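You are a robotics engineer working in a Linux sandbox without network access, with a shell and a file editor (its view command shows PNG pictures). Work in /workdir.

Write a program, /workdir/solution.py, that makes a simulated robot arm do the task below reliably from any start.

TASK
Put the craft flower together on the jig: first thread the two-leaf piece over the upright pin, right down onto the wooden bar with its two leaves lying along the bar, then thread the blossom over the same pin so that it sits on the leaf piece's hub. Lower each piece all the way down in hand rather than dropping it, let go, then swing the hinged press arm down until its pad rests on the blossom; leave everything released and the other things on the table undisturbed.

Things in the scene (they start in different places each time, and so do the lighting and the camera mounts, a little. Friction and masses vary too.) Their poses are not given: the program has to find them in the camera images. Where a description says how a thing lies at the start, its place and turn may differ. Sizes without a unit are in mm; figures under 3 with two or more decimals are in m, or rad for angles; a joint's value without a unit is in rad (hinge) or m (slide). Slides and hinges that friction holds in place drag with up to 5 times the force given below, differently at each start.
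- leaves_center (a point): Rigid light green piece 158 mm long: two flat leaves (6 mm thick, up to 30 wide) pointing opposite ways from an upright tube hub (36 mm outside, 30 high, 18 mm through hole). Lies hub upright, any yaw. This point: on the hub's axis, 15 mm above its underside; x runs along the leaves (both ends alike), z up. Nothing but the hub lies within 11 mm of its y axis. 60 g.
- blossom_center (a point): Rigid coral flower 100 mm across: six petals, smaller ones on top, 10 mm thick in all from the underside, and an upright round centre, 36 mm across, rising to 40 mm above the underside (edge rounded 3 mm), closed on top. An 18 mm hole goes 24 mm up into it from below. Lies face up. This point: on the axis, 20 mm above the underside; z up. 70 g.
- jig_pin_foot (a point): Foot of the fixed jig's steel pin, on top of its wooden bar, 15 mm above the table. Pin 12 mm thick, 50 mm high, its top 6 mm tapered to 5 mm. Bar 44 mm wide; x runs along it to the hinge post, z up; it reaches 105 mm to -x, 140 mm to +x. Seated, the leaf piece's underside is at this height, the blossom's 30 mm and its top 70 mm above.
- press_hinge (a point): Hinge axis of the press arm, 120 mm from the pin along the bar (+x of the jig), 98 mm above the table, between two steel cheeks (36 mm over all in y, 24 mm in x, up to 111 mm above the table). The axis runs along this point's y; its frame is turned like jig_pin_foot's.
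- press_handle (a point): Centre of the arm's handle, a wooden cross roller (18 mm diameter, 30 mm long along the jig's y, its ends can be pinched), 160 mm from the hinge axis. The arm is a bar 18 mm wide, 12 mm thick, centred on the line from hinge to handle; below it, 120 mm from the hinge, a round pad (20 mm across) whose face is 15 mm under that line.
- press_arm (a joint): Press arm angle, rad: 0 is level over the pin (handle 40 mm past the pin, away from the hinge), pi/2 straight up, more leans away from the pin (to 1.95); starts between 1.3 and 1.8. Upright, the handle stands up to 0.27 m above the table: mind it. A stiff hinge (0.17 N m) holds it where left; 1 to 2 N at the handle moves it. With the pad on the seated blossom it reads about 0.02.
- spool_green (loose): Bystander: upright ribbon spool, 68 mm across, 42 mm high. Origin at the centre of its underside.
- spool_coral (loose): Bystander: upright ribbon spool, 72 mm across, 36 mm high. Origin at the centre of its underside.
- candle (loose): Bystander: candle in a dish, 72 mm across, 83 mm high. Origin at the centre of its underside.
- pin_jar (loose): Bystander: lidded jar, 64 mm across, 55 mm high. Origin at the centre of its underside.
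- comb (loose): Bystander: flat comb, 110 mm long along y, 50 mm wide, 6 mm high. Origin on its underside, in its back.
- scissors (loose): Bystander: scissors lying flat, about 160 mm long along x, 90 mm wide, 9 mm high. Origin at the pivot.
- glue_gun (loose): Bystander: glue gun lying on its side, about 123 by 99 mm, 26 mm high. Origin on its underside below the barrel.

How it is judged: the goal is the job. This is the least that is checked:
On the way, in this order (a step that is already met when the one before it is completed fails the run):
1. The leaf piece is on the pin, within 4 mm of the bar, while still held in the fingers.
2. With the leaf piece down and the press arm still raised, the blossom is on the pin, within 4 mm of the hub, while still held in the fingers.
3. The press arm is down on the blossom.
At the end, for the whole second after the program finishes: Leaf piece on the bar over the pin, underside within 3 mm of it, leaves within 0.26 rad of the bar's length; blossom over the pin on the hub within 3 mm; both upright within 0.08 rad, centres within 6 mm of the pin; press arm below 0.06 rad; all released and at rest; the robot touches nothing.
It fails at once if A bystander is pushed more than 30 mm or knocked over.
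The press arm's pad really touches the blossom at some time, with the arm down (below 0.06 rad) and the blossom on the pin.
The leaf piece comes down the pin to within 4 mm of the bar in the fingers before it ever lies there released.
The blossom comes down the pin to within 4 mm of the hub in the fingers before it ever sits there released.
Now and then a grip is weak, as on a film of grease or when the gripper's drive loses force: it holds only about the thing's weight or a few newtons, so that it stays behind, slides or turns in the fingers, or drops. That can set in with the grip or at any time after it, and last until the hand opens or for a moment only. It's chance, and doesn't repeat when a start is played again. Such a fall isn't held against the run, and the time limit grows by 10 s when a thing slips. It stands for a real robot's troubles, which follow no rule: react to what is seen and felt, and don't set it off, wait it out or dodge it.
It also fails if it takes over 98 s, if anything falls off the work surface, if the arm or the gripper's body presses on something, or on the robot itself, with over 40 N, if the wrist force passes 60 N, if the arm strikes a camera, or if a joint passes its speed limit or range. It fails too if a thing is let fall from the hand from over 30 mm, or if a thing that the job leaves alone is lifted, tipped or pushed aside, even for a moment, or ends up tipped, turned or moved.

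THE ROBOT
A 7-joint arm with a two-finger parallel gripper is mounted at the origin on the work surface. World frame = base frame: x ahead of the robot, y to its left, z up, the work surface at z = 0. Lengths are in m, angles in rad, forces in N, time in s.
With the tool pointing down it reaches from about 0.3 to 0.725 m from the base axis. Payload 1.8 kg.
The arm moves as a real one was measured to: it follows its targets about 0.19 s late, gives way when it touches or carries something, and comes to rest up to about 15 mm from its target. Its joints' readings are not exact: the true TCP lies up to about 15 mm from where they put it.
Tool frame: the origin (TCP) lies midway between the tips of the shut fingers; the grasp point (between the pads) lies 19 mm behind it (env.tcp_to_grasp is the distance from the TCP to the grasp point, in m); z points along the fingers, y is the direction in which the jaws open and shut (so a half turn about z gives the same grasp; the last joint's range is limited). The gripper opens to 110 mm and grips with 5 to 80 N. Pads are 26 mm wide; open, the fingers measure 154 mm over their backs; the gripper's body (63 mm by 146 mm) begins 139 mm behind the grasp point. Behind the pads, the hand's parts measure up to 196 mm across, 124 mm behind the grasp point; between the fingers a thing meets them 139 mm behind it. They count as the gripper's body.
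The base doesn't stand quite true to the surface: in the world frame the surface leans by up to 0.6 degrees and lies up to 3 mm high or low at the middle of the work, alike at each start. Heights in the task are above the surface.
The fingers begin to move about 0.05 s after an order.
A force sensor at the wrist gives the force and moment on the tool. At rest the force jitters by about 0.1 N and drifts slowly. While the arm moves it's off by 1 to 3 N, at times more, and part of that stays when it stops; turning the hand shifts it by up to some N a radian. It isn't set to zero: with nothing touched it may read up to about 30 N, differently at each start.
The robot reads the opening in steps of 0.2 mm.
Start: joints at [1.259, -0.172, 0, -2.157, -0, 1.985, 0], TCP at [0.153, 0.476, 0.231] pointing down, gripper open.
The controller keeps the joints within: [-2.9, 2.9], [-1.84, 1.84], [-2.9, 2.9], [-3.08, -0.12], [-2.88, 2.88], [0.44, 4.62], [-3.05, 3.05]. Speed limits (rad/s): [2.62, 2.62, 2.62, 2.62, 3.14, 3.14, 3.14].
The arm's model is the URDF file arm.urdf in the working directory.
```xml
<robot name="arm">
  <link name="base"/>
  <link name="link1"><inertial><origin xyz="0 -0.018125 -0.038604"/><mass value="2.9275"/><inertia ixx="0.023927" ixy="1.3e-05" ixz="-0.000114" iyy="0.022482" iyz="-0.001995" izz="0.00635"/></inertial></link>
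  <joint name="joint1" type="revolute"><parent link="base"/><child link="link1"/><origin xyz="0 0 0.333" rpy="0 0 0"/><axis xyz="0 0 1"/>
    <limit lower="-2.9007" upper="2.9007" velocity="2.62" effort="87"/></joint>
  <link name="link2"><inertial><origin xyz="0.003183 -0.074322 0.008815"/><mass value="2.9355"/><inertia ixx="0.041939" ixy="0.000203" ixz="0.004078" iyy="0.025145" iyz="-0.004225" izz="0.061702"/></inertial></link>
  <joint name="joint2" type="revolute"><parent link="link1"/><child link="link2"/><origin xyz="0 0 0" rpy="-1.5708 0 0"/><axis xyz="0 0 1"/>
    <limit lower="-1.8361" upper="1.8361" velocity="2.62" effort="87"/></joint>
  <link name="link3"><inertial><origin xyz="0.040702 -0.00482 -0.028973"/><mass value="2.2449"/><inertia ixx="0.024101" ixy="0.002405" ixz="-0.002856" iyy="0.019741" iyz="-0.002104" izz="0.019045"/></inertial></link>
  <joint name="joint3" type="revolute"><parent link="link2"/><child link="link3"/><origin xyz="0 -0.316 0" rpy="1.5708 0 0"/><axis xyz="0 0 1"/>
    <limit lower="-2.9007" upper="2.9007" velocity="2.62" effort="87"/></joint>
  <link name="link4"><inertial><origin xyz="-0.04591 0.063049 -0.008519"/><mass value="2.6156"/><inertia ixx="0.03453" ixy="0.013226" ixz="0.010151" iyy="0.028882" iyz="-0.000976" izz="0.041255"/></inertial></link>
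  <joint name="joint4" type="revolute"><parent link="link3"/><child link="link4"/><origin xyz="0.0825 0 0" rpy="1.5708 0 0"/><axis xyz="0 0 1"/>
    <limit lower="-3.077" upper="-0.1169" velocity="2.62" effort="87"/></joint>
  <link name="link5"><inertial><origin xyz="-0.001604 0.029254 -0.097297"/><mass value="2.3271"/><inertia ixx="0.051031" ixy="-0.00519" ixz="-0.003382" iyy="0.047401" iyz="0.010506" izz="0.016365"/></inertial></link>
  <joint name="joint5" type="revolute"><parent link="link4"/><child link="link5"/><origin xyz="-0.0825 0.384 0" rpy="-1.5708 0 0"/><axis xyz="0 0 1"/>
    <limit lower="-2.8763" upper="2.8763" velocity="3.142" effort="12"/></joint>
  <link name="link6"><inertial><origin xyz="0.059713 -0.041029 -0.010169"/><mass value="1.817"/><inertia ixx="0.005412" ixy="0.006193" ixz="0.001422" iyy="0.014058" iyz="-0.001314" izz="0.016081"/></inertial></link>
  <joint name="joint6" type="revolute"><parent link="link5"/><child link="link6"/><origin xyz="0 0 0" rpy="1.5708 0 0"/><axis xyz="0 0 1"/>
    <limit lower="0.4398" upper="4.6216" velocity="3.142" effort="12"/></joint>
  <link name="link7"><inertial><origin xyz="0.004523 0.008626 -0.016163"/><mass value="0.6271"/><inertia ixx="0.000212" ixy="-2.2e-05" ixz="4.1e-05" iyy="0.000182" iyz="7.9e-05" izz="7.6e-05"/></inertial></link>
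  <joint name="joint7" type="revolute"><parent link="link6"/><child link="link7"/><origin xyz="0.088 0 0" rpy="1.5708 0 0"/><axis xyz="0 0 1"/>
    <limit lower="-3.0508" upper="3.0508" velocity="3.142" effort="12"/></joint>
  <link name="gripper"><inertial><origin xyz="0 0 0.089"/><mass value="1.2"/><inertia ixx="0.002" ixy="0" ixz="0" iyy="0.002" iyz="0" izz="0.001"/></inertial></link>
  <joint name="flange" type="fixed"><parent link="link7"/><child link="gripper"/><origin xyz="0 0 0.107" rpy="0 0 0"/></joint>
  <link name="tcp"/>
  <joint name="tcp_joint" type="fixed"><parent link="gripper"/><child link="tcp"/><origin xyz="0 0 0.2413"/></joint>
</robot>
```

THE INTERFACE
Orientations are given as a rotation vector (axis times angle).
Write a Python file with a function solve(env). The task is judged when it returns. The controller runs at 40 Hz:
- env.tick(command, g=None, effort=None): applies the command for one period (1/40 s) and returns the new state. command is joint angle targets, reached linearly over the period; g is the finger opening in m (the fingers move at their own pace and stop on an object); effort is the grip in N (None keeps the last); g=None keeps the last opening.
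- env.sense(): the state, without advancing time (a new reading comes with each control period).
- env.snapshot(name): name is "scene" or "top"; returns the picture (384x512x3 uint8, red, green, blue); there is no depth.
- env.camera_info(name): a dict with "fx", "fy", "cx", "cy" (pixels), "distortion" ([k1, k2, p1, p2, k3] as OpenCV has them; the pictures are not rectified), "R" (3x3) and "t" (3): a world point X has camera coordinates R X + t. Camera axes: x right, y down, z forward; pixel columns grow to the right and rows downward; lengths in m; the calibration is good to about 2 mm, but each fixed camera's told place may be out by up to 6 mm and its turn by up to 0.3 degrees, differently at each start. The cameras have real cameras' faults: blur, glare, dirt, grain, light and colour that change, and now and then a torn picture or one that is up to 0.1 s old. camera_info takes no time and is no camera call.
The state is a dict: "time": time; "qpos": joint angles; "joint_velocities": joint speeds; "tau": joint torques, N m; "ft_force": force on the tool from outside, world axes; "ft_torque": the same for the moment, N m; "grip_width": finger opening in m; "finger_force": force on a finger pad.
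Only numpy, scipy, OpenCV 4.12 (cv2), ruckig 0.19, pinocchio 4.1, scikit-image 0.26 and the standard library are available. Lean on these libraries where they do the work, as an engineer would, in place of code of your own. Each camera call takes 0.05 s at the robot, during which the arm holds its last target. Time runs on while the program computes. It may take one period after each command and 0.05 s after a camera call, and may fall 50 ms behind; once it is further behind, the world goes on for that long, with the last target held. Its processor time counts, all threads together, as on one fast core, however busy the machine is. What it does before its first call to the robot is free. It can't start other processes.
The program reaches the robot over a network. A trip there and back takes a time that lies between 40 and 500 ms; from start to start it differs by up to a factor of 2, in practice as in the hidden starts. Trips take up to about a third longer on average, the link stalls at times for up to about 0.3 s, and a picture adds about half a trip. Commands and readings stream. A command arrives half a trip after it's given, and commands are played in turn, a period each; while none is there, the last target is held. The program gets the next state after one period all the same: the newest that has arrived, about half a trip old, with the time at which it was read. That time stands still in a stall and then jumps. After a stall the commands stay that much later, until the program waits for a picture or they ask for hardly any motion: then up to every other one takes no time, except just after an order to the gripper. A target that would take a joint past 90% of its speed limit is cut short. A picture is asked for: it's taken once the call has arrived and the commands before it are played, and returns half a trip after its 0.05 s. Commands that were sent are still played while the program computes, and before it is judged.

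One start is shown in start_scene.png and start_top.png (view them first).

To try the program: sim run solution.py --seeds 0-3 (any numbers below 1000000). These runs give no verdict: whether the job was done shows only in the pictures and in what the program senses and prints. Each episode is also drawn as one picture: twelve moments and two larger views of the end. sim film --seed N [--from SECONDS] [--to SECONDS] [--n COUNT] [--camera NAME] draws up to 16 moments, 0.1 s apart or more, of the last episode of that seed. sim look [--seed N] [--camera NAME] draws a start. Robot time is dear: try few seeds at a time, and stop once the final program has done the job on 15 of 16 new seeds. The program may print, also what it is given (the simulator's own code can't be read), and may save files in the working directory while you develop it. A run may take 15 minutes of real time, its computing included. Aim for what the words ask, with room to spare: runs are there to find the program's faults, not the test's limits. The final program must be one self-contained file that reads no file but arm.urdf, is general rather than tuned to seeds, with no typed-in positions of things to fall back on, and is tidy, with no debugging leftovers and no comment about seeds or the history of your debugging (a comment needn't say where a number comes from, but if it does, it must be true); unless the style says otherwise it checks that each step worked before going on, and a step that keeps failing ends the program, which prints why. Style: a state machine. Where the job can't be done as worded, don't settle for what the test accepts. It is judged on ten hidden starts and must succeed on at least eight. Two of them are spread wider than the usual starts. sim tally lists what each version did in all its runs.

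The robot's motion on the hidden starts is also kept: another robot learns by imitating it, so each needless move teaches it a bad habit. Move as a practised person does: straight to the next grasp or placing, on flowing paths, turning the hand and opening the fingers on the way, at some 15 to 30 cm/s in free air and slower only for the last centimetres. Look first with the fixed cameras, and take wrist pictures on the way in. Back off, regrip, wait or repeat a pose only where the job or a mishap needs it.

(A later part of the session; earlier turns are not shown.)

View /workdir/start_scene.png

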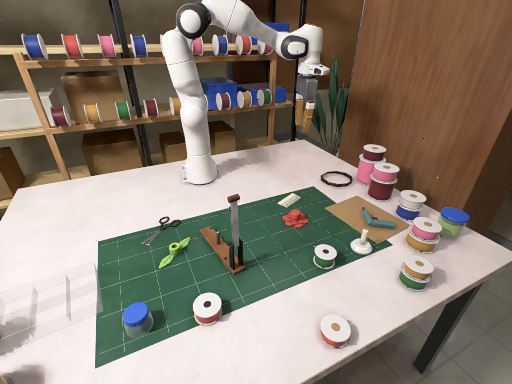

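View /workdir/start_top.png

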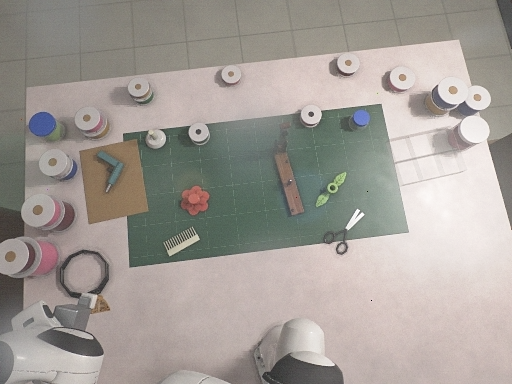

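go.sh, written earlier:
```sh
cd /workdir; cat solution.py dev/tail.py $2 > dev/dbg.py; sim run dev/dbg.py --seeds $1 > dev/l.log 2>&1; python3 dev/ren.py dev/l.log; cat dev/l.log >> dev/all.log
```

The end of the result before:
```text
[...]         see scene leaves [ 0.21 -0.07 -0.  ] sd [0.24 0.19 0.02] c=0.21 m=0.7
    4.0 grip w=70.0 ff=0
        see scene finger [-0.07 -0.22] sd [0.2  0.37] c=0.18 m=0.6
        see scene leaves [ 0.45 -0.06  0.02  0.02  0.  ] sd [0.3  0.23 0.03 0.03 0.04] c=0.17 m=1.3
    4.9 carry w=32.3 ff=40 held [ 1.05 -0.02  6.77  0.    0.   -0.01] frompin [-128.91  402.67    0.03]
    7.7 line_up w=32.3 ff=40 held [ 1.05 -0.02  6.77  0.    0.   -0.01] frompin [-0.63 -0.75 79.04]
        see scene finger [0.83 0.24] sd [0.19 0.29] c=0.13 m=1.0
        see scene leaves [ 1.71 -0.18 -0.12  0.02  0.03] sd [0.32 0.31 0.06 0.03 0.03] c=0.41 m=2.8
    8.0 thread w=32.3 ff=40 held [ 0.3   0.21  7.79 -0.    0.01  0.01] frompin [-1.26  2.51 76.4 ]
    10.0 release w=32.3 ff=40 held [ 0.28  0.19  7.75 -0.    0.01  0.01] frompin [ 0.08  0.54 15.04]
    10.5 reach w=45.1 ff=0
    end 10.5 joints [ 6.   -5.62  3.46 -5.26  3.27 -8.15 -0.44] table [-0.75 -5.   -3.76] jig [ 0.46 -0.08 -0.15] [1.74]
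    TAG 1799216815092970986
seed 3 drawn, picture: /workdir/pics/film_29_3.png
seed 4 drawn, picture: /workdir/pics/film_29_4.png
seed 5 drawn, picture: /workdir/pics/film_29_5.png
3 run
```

```bash
cd /workdir; PYTHONPATH=dev python3 - <<'E'
from ed import *
rep('[first] * (rise > 0) +','([first] if rise else []) +','return abs(self.arm.width - size) < 5 * MM','return -7 * MM < self.arm.width - size < 3 * MM')
E
bash dev/go.sh 0-2; grep -v "see top\|wood\|handle \[" dev/l.log
cat > dev/tr.py <<'E'
import sys,pickle; sys.path[:0]=['.','dev']
from solution import *; from plot import plot
d=pickle.load(open(f'data/r_s{sys.argv[1]}.pkl','rb')); L=d['log']; K=Kinematics(); g=lambda k:np.array([l[2][k] for l in L])
t=g('time'); q=g('qpos'); H=[K.hand(x) for x in q]; P=np.array([h.translation for h in H]); W=np.array([l[1] for l in L])
from scipy.interpolate import interp1d
E=[]
for i in range(len(t)):
    seg=interp1d(np.arange(len(t)),W,axis=0)(np.linspace(max(i-12,0),i,200))-P[i]; E.append(seg[np.linalg.norm(seg,axis=1).argmin()])
sp=[np.linalg.norm(K.jacobian(a,'tcp')[:3]@b) for a,b in zip(q,g('joint_velocities'))]
plot('dev/z.png',t,[('xyz',P),('speed',sp),('path err mm',np.array(E)*1e3),('trim',np.array([l[3] for l in L])*1e3),('tilt',np.clip([values_of(h)[3:5] for h in H],-.05,.05)),('F',g('ft_force')-g('ft_force')[0]),('w,ff',np.c_[g('grip_width')*1e3,g('finger_force')])],H=210)
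E
python3 dev/tr.py 0
```

View /workdir/dev/z.png

View /workdir/data/f_s0.png

```text
seed 0: ran (27.18 s, 1.21 s of it while the program computed)
  peaks (forces smoothed over 0.04 s; joint_speed as a share of its limit): {'wrist_N': 16.93, 'joint_speed': 0.34}
  printed:
    0.0 survey w=110.5 ff=0
        scan 1.35
        see scene leaves [-0.38 -0.03  0.  ] sd [0.19 0.19 0.02] c=0.24 m=0.7
        see scene blossom [-0.14 -0.43 -0.  ] sd [0.19 0.18 0.02] c=0.28 m=1.2
    0.4 reach w=110.5 ff=0
        see scene finger [ 2.6  -0.08] sd [0.19 0.29] c=0.18 m=1.0
        see scene leaves [-0.12  0.1  -0.01] sd [0.23 0.23 0.02] c=0.25 m=0.6
    5.6 grip w=70.0 ff=0
        see scene finger [-0.19 -0.51] sd [0.2 0.3] c=0.19 m=1.2
        see scene leaves [-0.8   0.74  0.05  0.04  0.05] sd [0.29 0.3  0.04 0.03 0.02] c=0.22 m=2.4
    6.4 carry w=32.3 ff=40 held [ 4.66 -0.02  8.77  0.    0.   -3.11] frompin [ 136.45 -282.29   -0.11]
    8.4 line_up w=32.3 ff=40 held [ 4.66 -0.02  8.77  0.    0.   -3.11] frompin [-1.76 -0.41 79.3 ]
        see scene finger [ 0.12 -0.67] sd [0.19 0.25] c=0.18 m=1.4
        see scene leaves [ 0.74 -0.86 -0.07  0.02 -0.06] sd [0.4  0.53 0.07 0.06 0.04] c=0.31 m=2.1
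    8.8 thread w=32.3 ff=40 held [ 3.87  0.11  7.98  0.    0.01 -3.13] frompin [-2.25  1.32 76.81]
    11.0 release w=32.3 ff=40 held [ 4.54  0.14  9.14  0.    0.01 -3.13] frompin [ 1.32  0.28 14.58]
    11.5 reach w=51.7 ff=0
    13.6 grip w=70.0 ff=0
        see scene finger [0.08 0.46] sd [0.2 0.3] c=0.14 m=1.0
        see scene blossom [-0.29 -0.39 -0.02 -0.02  0.01] sd [0.22 0.21 0.03 0.02 0.03] c=0.26 m=1.4
    14.5 carry w=33.0 ff=40 held [-1.79 -0.01 -1.07 -0.   -0.01  1.32] frompin [ 32.76 258.04   0.08]
    16.3 line_up w=33.0 ff=40 held [-1.79 -0.01 -1.07 -0.   -0.01  1.32] frompin [-1.42 -0.43 79.97]
        see scene finger [-0.24 -0.24] sd [0.19 0.26] c=0.16 m=1.3
        see scene blossom [ 0.32 -0.37  0.01 -0.01 -0.02] sd [0.24 0.22 0.03 0.03 0.03] c=0.38 m=1.6
    16.8 thread w=33.0 ff=40 held [-1.61  0.2  -0.34 -0.   -0.01  1.32] frompin [-1.31 -0.05 76.5 ]
    18.4 release w=33.0 ff=40 held [-2.22  0.2  -0.54 -0.   -0.01  1.32] frompin [ 1.47  1.32 44.97]
    18.9 take_handle w=50.0 ff=0
    20.9 swing w=27.7 ff=25
    23.4 withdraw w=27.7 ff=25
        scan 0.02
    end 25.6 joints [ 5.89  6.47  2.53 -2.07  3.57 -0.89 -0.75] table [ 0.11 -5.58 -2.19] jig [ 0.45  0.06 -0.34] [1.36]
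    TAG 1799216922527606484
    The flower is assembled and the press arm is down.
seed 1: ran (27.53 s, 1.07 s of it while the program computed)
  peaks (forces smoothed over 0.04 s; joint_speed as a share of its limit): {'wrist_N': 15.4, 'joint_speed': 0.36}
  printed:
    0.0 survey w=110.5 ff=0
        scan 1.6500000000000004
        see scene leaves [-0.05 -0.29 -0.01] sd [0.19 0.18 0.02] c=0.23 m=0.6
        see scene blossom [ 0.04 -0.35  0.01] sd [0.18 0.18 0.02] c=0.25 m=1.1
    0.3 reach w=110.5 ff=0
        see scene finger [ 5.04 -1.09] sd [0.22 0.34] c=0.20 m=1.5
        see scene leaves [ 0.02 -0.13 -0.01] sd [0.21 0.18 0.02] c=0.21 m=0.6
    5.7 grip w=70.0 ff=0
        see scene finger [0.18 0.44] sd [0.3  0.38] c=0.15 m=0.9
        see scene leaves [-0.49 -1.42  0.03 -0.03 -0.05] sd [0.26 0.19 0.03 0.03 0.03] c=0.22 m=1.5
    6.6 carry w=32.3 ff=40 held [-0.78  0.02 10.99  0.   -0.   -0.02] frompin [-101.32 -357.91    0.07]
    9.0 line_up w=32.3 ff=40 held [-0.78  0.02 10.99  0.   -0.   -0.02] frompin [-1.03  0.71 79.78]
        see scene finger [ 0.8  -0.46] sd [0.2 0.3] c=0.16 m=1.4
        see scene leaves [ 0.59 -0.82  0.06  0.05  0.06] sd [0.24 0.22 0.04 0.03 0.03] c=0.12 m=3.0
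    9.4 thread w=32.3 ff=40 held [-1.01  0.08 11.42  0.    0.   -0.01] frompin [-0.1   3.44 77.46]
    11.7 release w=32.3 ff=40 held [-1.05  0.03 11.75  0.    0.01 -0.01] frompin [ 1.71 -0.62 14.67]
    12.2 reach w=54.7 ff=0
    14.1 grip w=70.0 ff=0
        see scene finger [-0.15  0.32] sd [0.21 0.42] c=0.13 m=0.8
        see scene blossom [-0.72  0.06 -0.01 -0.05 -0.05] sd [0.21 0.2  0.02 0.02 0.02] c=0.23 m=2.6
    14.9 carry w=32.8 ff=40 held [-1.24 -0.07 -2.33 -0.   -0.02  0.5 ] frompin [ 23.6  151.42  -0.02]
    16.4 line_up w=32.8 ff=40 held [-1.24 -0.07 -2.33 -0.   -0.02  0.5 ] frompin [-1.21  2.2  82.71]
        see scene finger [ 0.03 -0.09] sd [0.22 0.4 ] c=0.21 m=0.2
        see scene blossom [-0.1   0.23 -0.   -0.03 -0.  ] sd [0.23 0.22 0.02 0.02 0.03] c=0.21 m=1.4
    16.8 thread w=32.8 ff=40 held [-1.36 -0.13 -2.7  -0.   -0.02  0.5 ] frompin [ 1.19  0.32 76.11]
    18.4 release w=32.8 ff=40 held [-1.41 -0.15 -2.67 -0.   -0.02  0.5 ] frompin [ 0.94  1.06 44.95]
    19.0 take_handle w=54.7 ff=0
    21.2 swing w=27.7 ff=25
    24.2 withdraw w=27.7 ff=25
        scan 0.02
    end 26.0 joints [ 4.92  3.83  6.65 -3.37  6.2  -3.4   0.77] table [ 0.1  -6.45 -3.51] jig [0.58 0.06 0.32] [1.65]
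    TAG 1799216927528750888
    The flower is assembled and the press arm is down.
seed 2: ran (39.51 s, 1.14 s of it while the program computed)
  peaks (forces smoothed over 0.04 s; joint_speed as a share of its limit): {'wrist_N': 14.61, 'joint_speed': 0.34}
  printed:
    0.0 survey w=110.5 ff=0
        scan 1.6000000000000003
        see scene leaves [ 0.93  0.15 -0.  ] sd [0.19 0.19 0.02] c=0.21 m=2.0
        see scene blossom [ 0.33 -0.12  0.01] sd [0.18 0.18 0.02] c=0.45 m=0.8
    0.4 reach w=110.5 ff=0
        see scene finger [ 3.11 -0.19] sd [0.18 0.23] c=0.26 m=1.3
        see scene leaves [0.24 0.1  0.  ] sd [0.19 0.2  0.02] c=0.21 m=1.0
    5.1 grip w=70.0 ff=0
        see scene finger [-0.12  0.14] sd [0.19 0.26] c=0.27 m=0.6
        see scene leaves [-0.08  0.19  0.01 -0.01 -0.  ] sd [0.23 0.24 0.03 0.03 0.02] c=0.20 m=0.8
    6.0 carry w=32.3 ff=40 held [ 0.24  0.    6.9   0.   -0.   -3.14] frompin [ -29.56 -182.63   -0.11]
    7.6 line_up w=32.3 ff=40 held [ 0.24  0.    6.9   0.   -0.   -3.14] frompin [-0.72  0.76 79.81]
        see scene finger [-0.51  0.46] sd [0.2  0.32] c=0.25 m=1.2
        see scene leaves [-0.47 -0.66 -0.08  0.01 -0.01] sd [0.3  0.26 0.06 0.02 0.02] c=0.36 m=2.2
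    7.9 thread w=32.3 ff=40 held [ 1.13  0.18  8.59 -0.    0.   -3.14] frompin [-0.89 -0.32 76.36]
    10.2 s: the leaves caught on the pin; trying again
    11.2 line_up w=32.3 ff=40 held [ 1.13  0.18  8.59 -0.    0.   -3.14] frompin [ 0.9  -1.06 63.38]
        see scene finger [-0.21  0.41] sd [0.2 0.3] c=0.25 m=1.4
        see scene leaves [-0.09 -0.16 -0.06  0.   -0.01] sd [0.27 0.28 0.05 0.02 0.02] c=0.38 m=1.1
    11.7 thread w=32.3 ff=40 held [ 1.59  0.29  9.31 -0.    0.   -3.14] frompin [ 0.44 -1.48 73.62]
    14.0 s: the leaves caught on the pin; trying again
    15.0 line_up w=32.3 ff=40 held [ 1.59  0.29  9.31 -0.    0.   -3.14] frompin [ 0.69 -0.83 69.22]
        see scene finger [-0.02  0.39] sd [0.2  0.32] c=0.25 m=1.1
        see scene leaves [-0.04 -0.19 -0.07  0.   -0.02] sd [0.29 0.26 0.06 0.02 0.02] c=0.37 m=1.4
    15.3 thread w=32.3 ff=40 held [ 1.59  0.32  9.65 -0.    0.   -3.14] frompin [ 0.14 -1.01 73.62]
    17.6 s: the leaves caught on the pin; trying again
    18.6 line_up w=32.3 ff=40 held [ 1.59  0.32  9.65 -0.    0.   -3.14] frompin [ 0.5  -0.75 59.04]
        see scene finger [-0.07  0.34] sd [0.2 0.3] c=0.25 m=1.1
        see scene leaves [ 0.02 -0.28 -0.04  0.   -0.01] sd [0.3  0.27 0.06 0.02 0.02] c=0.37 m=1.0
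    19.2 thread w=32.3 ff=40 held [ 1.68  0.38 10.05 -0.    0.   -3.14] frompin [-0.16 -1.03 73.63]
    21.4 release w=32.3 ff=40 held [ 1.8   0.38 10.21 -0.    0.   -3.14] frompin [ 0.02 -0.48 14.77]
    21.9 reach w=55.9 ff=0
    24.3 grip w=70.0 ff=0
        see scene finger [ 0.35 -0.79] sd [0.2  0.32] c=0.25 m=2.0
        see scene blossom [-0.21 -0.14  0.   -0.01  0.01] sd [0.2  0.19 0.02 0.02 0.03] c=0.42 m=0.8
    25.2 carry w=33.0 ff=40 held [-1.32 -0.09 -4.29  0.   -0.    0.53] frompin [-169.15  314.13   -0.03]
    27.4 line_up w=33.0 ff=40 held [-1.32 -0.09 -4.29  0.   -0.    0.53] frompin [-7.32 11.58 83.86]
        see scene finger [-0.1   0.54] sd [0.2  0.33] c=0.26 m=1.6
        see scene blossom [ 0.31 -0.17  0.   -0.03 -0.  ] sd [0.2  0.2  0.02 0.02 0.02] c=0.44 m=1.8
    28.0 thread w=33.0 ff=40 held [-1.62  0.16 -3.89  0.   -0.01  0.53] frompin [-0.98  0.64 75.75]
    29.6 release w=33.0 ff=40 held [-2.12  0.17 -4.45 -0.   -0.01  0.53] frompin [-0.12  1.56 45.25]
    30.1 take_handle w=51.7 ff=0
    32.5 swing w=27.5 ff=25
    35.6 withdraw w=27.7 ff=25
        scan 0.06
    end 38.0 joints [ 4.07  0.91  6.49 -6.26  6.03 -0.97 -0.15] table [ 1.03 -5.19 -1.63] jig [ 0.56 -0.02 -0.28] [1.62]
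    TAG 1799216941419813889
    The flower is assembled and the press arm is down.
seed 0 drawn, picture: /workdir/pics/film_32_0.png
seed 1 drawn, picture: /workdir/pics/film_32_1.png
seed 2 drawn, picture: /workdir/pics/film_32_2.png
3 run
```

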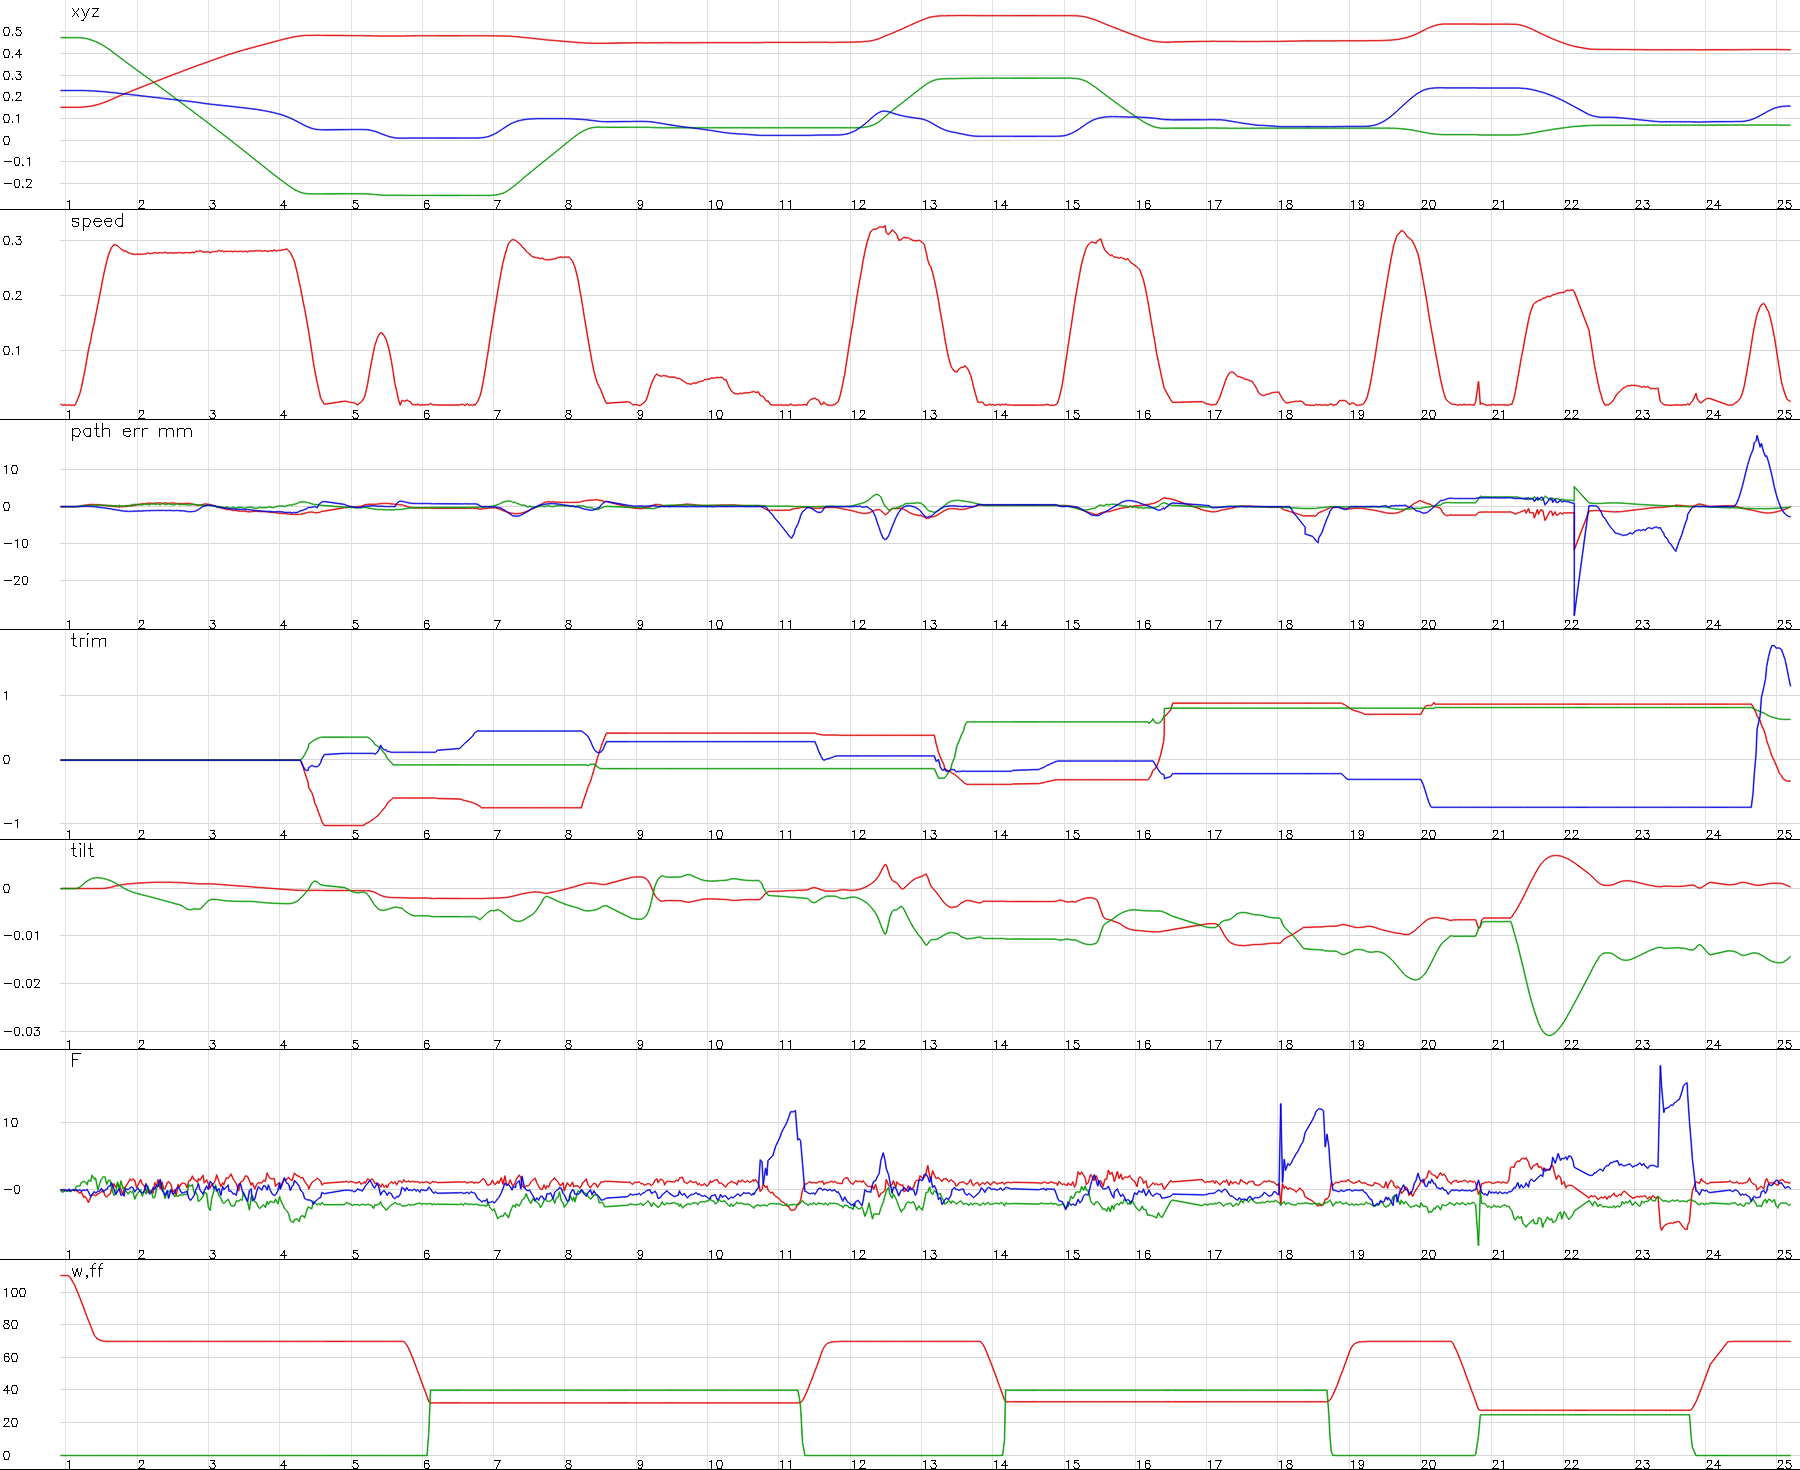

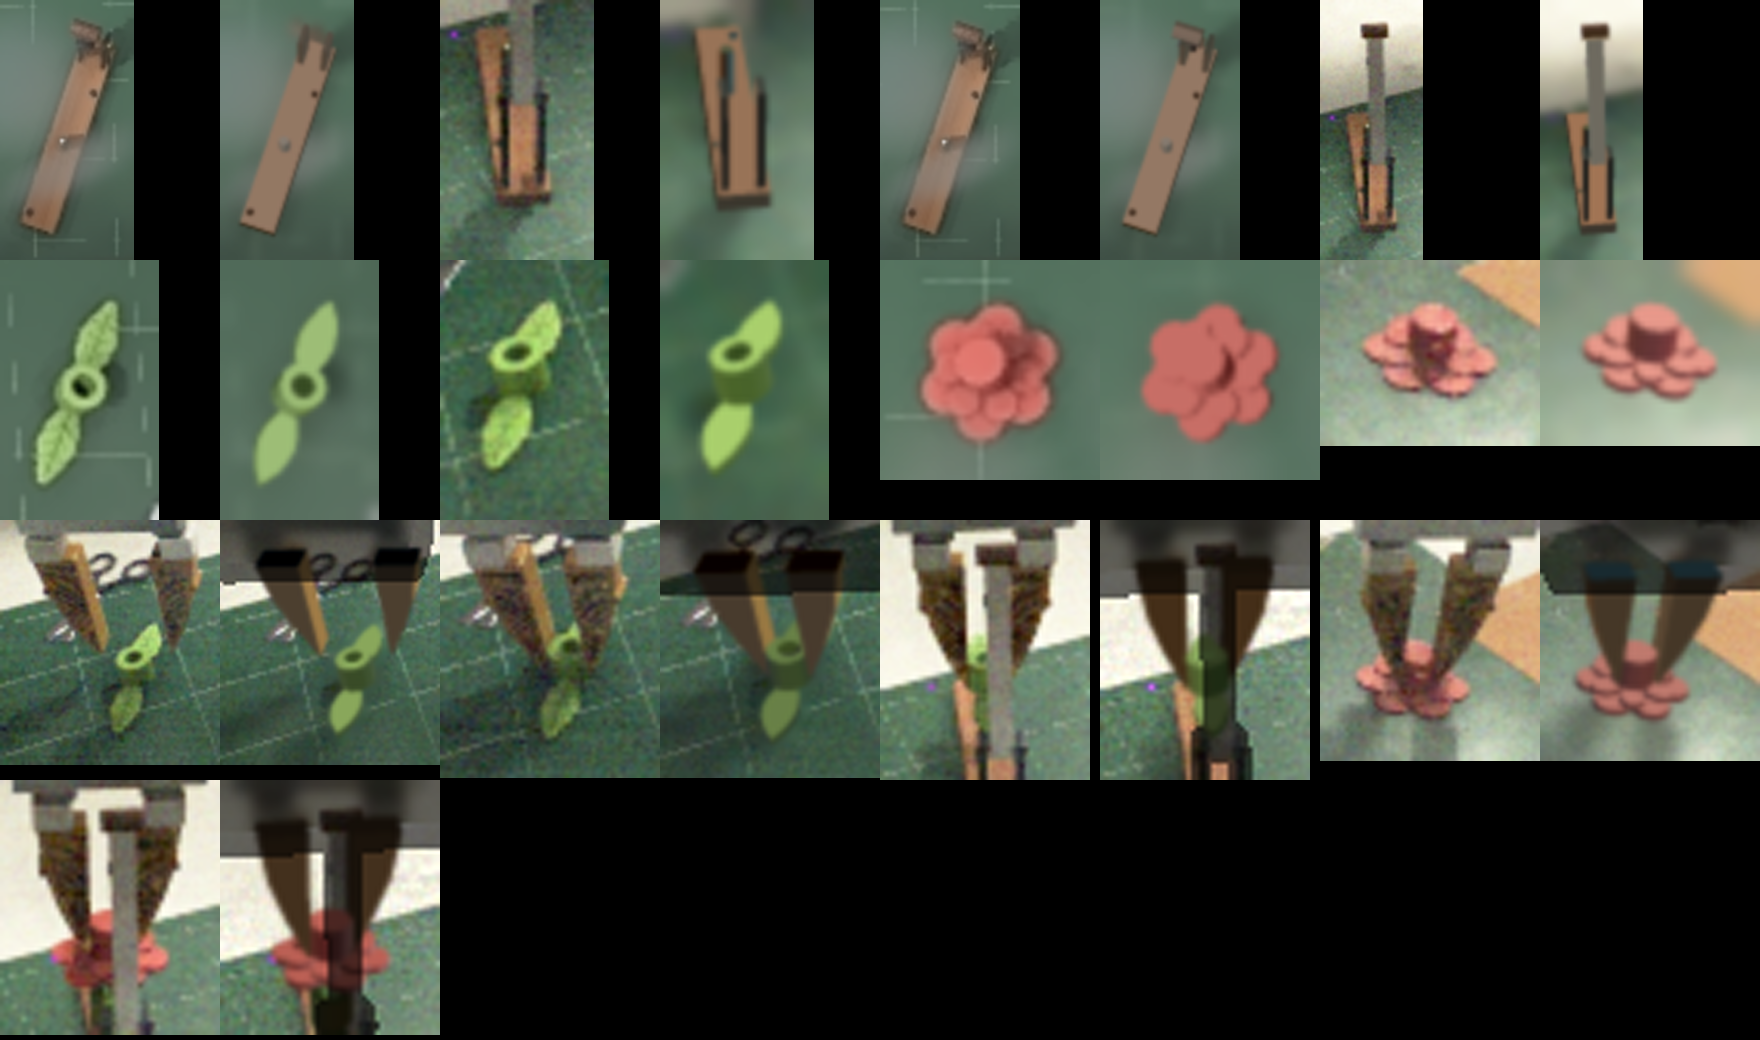

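```bash
cd /workdir; python3 dev/tr.py 2
```

View /workdir/dev/z.png

View /workdir/pics/film_32_2.png

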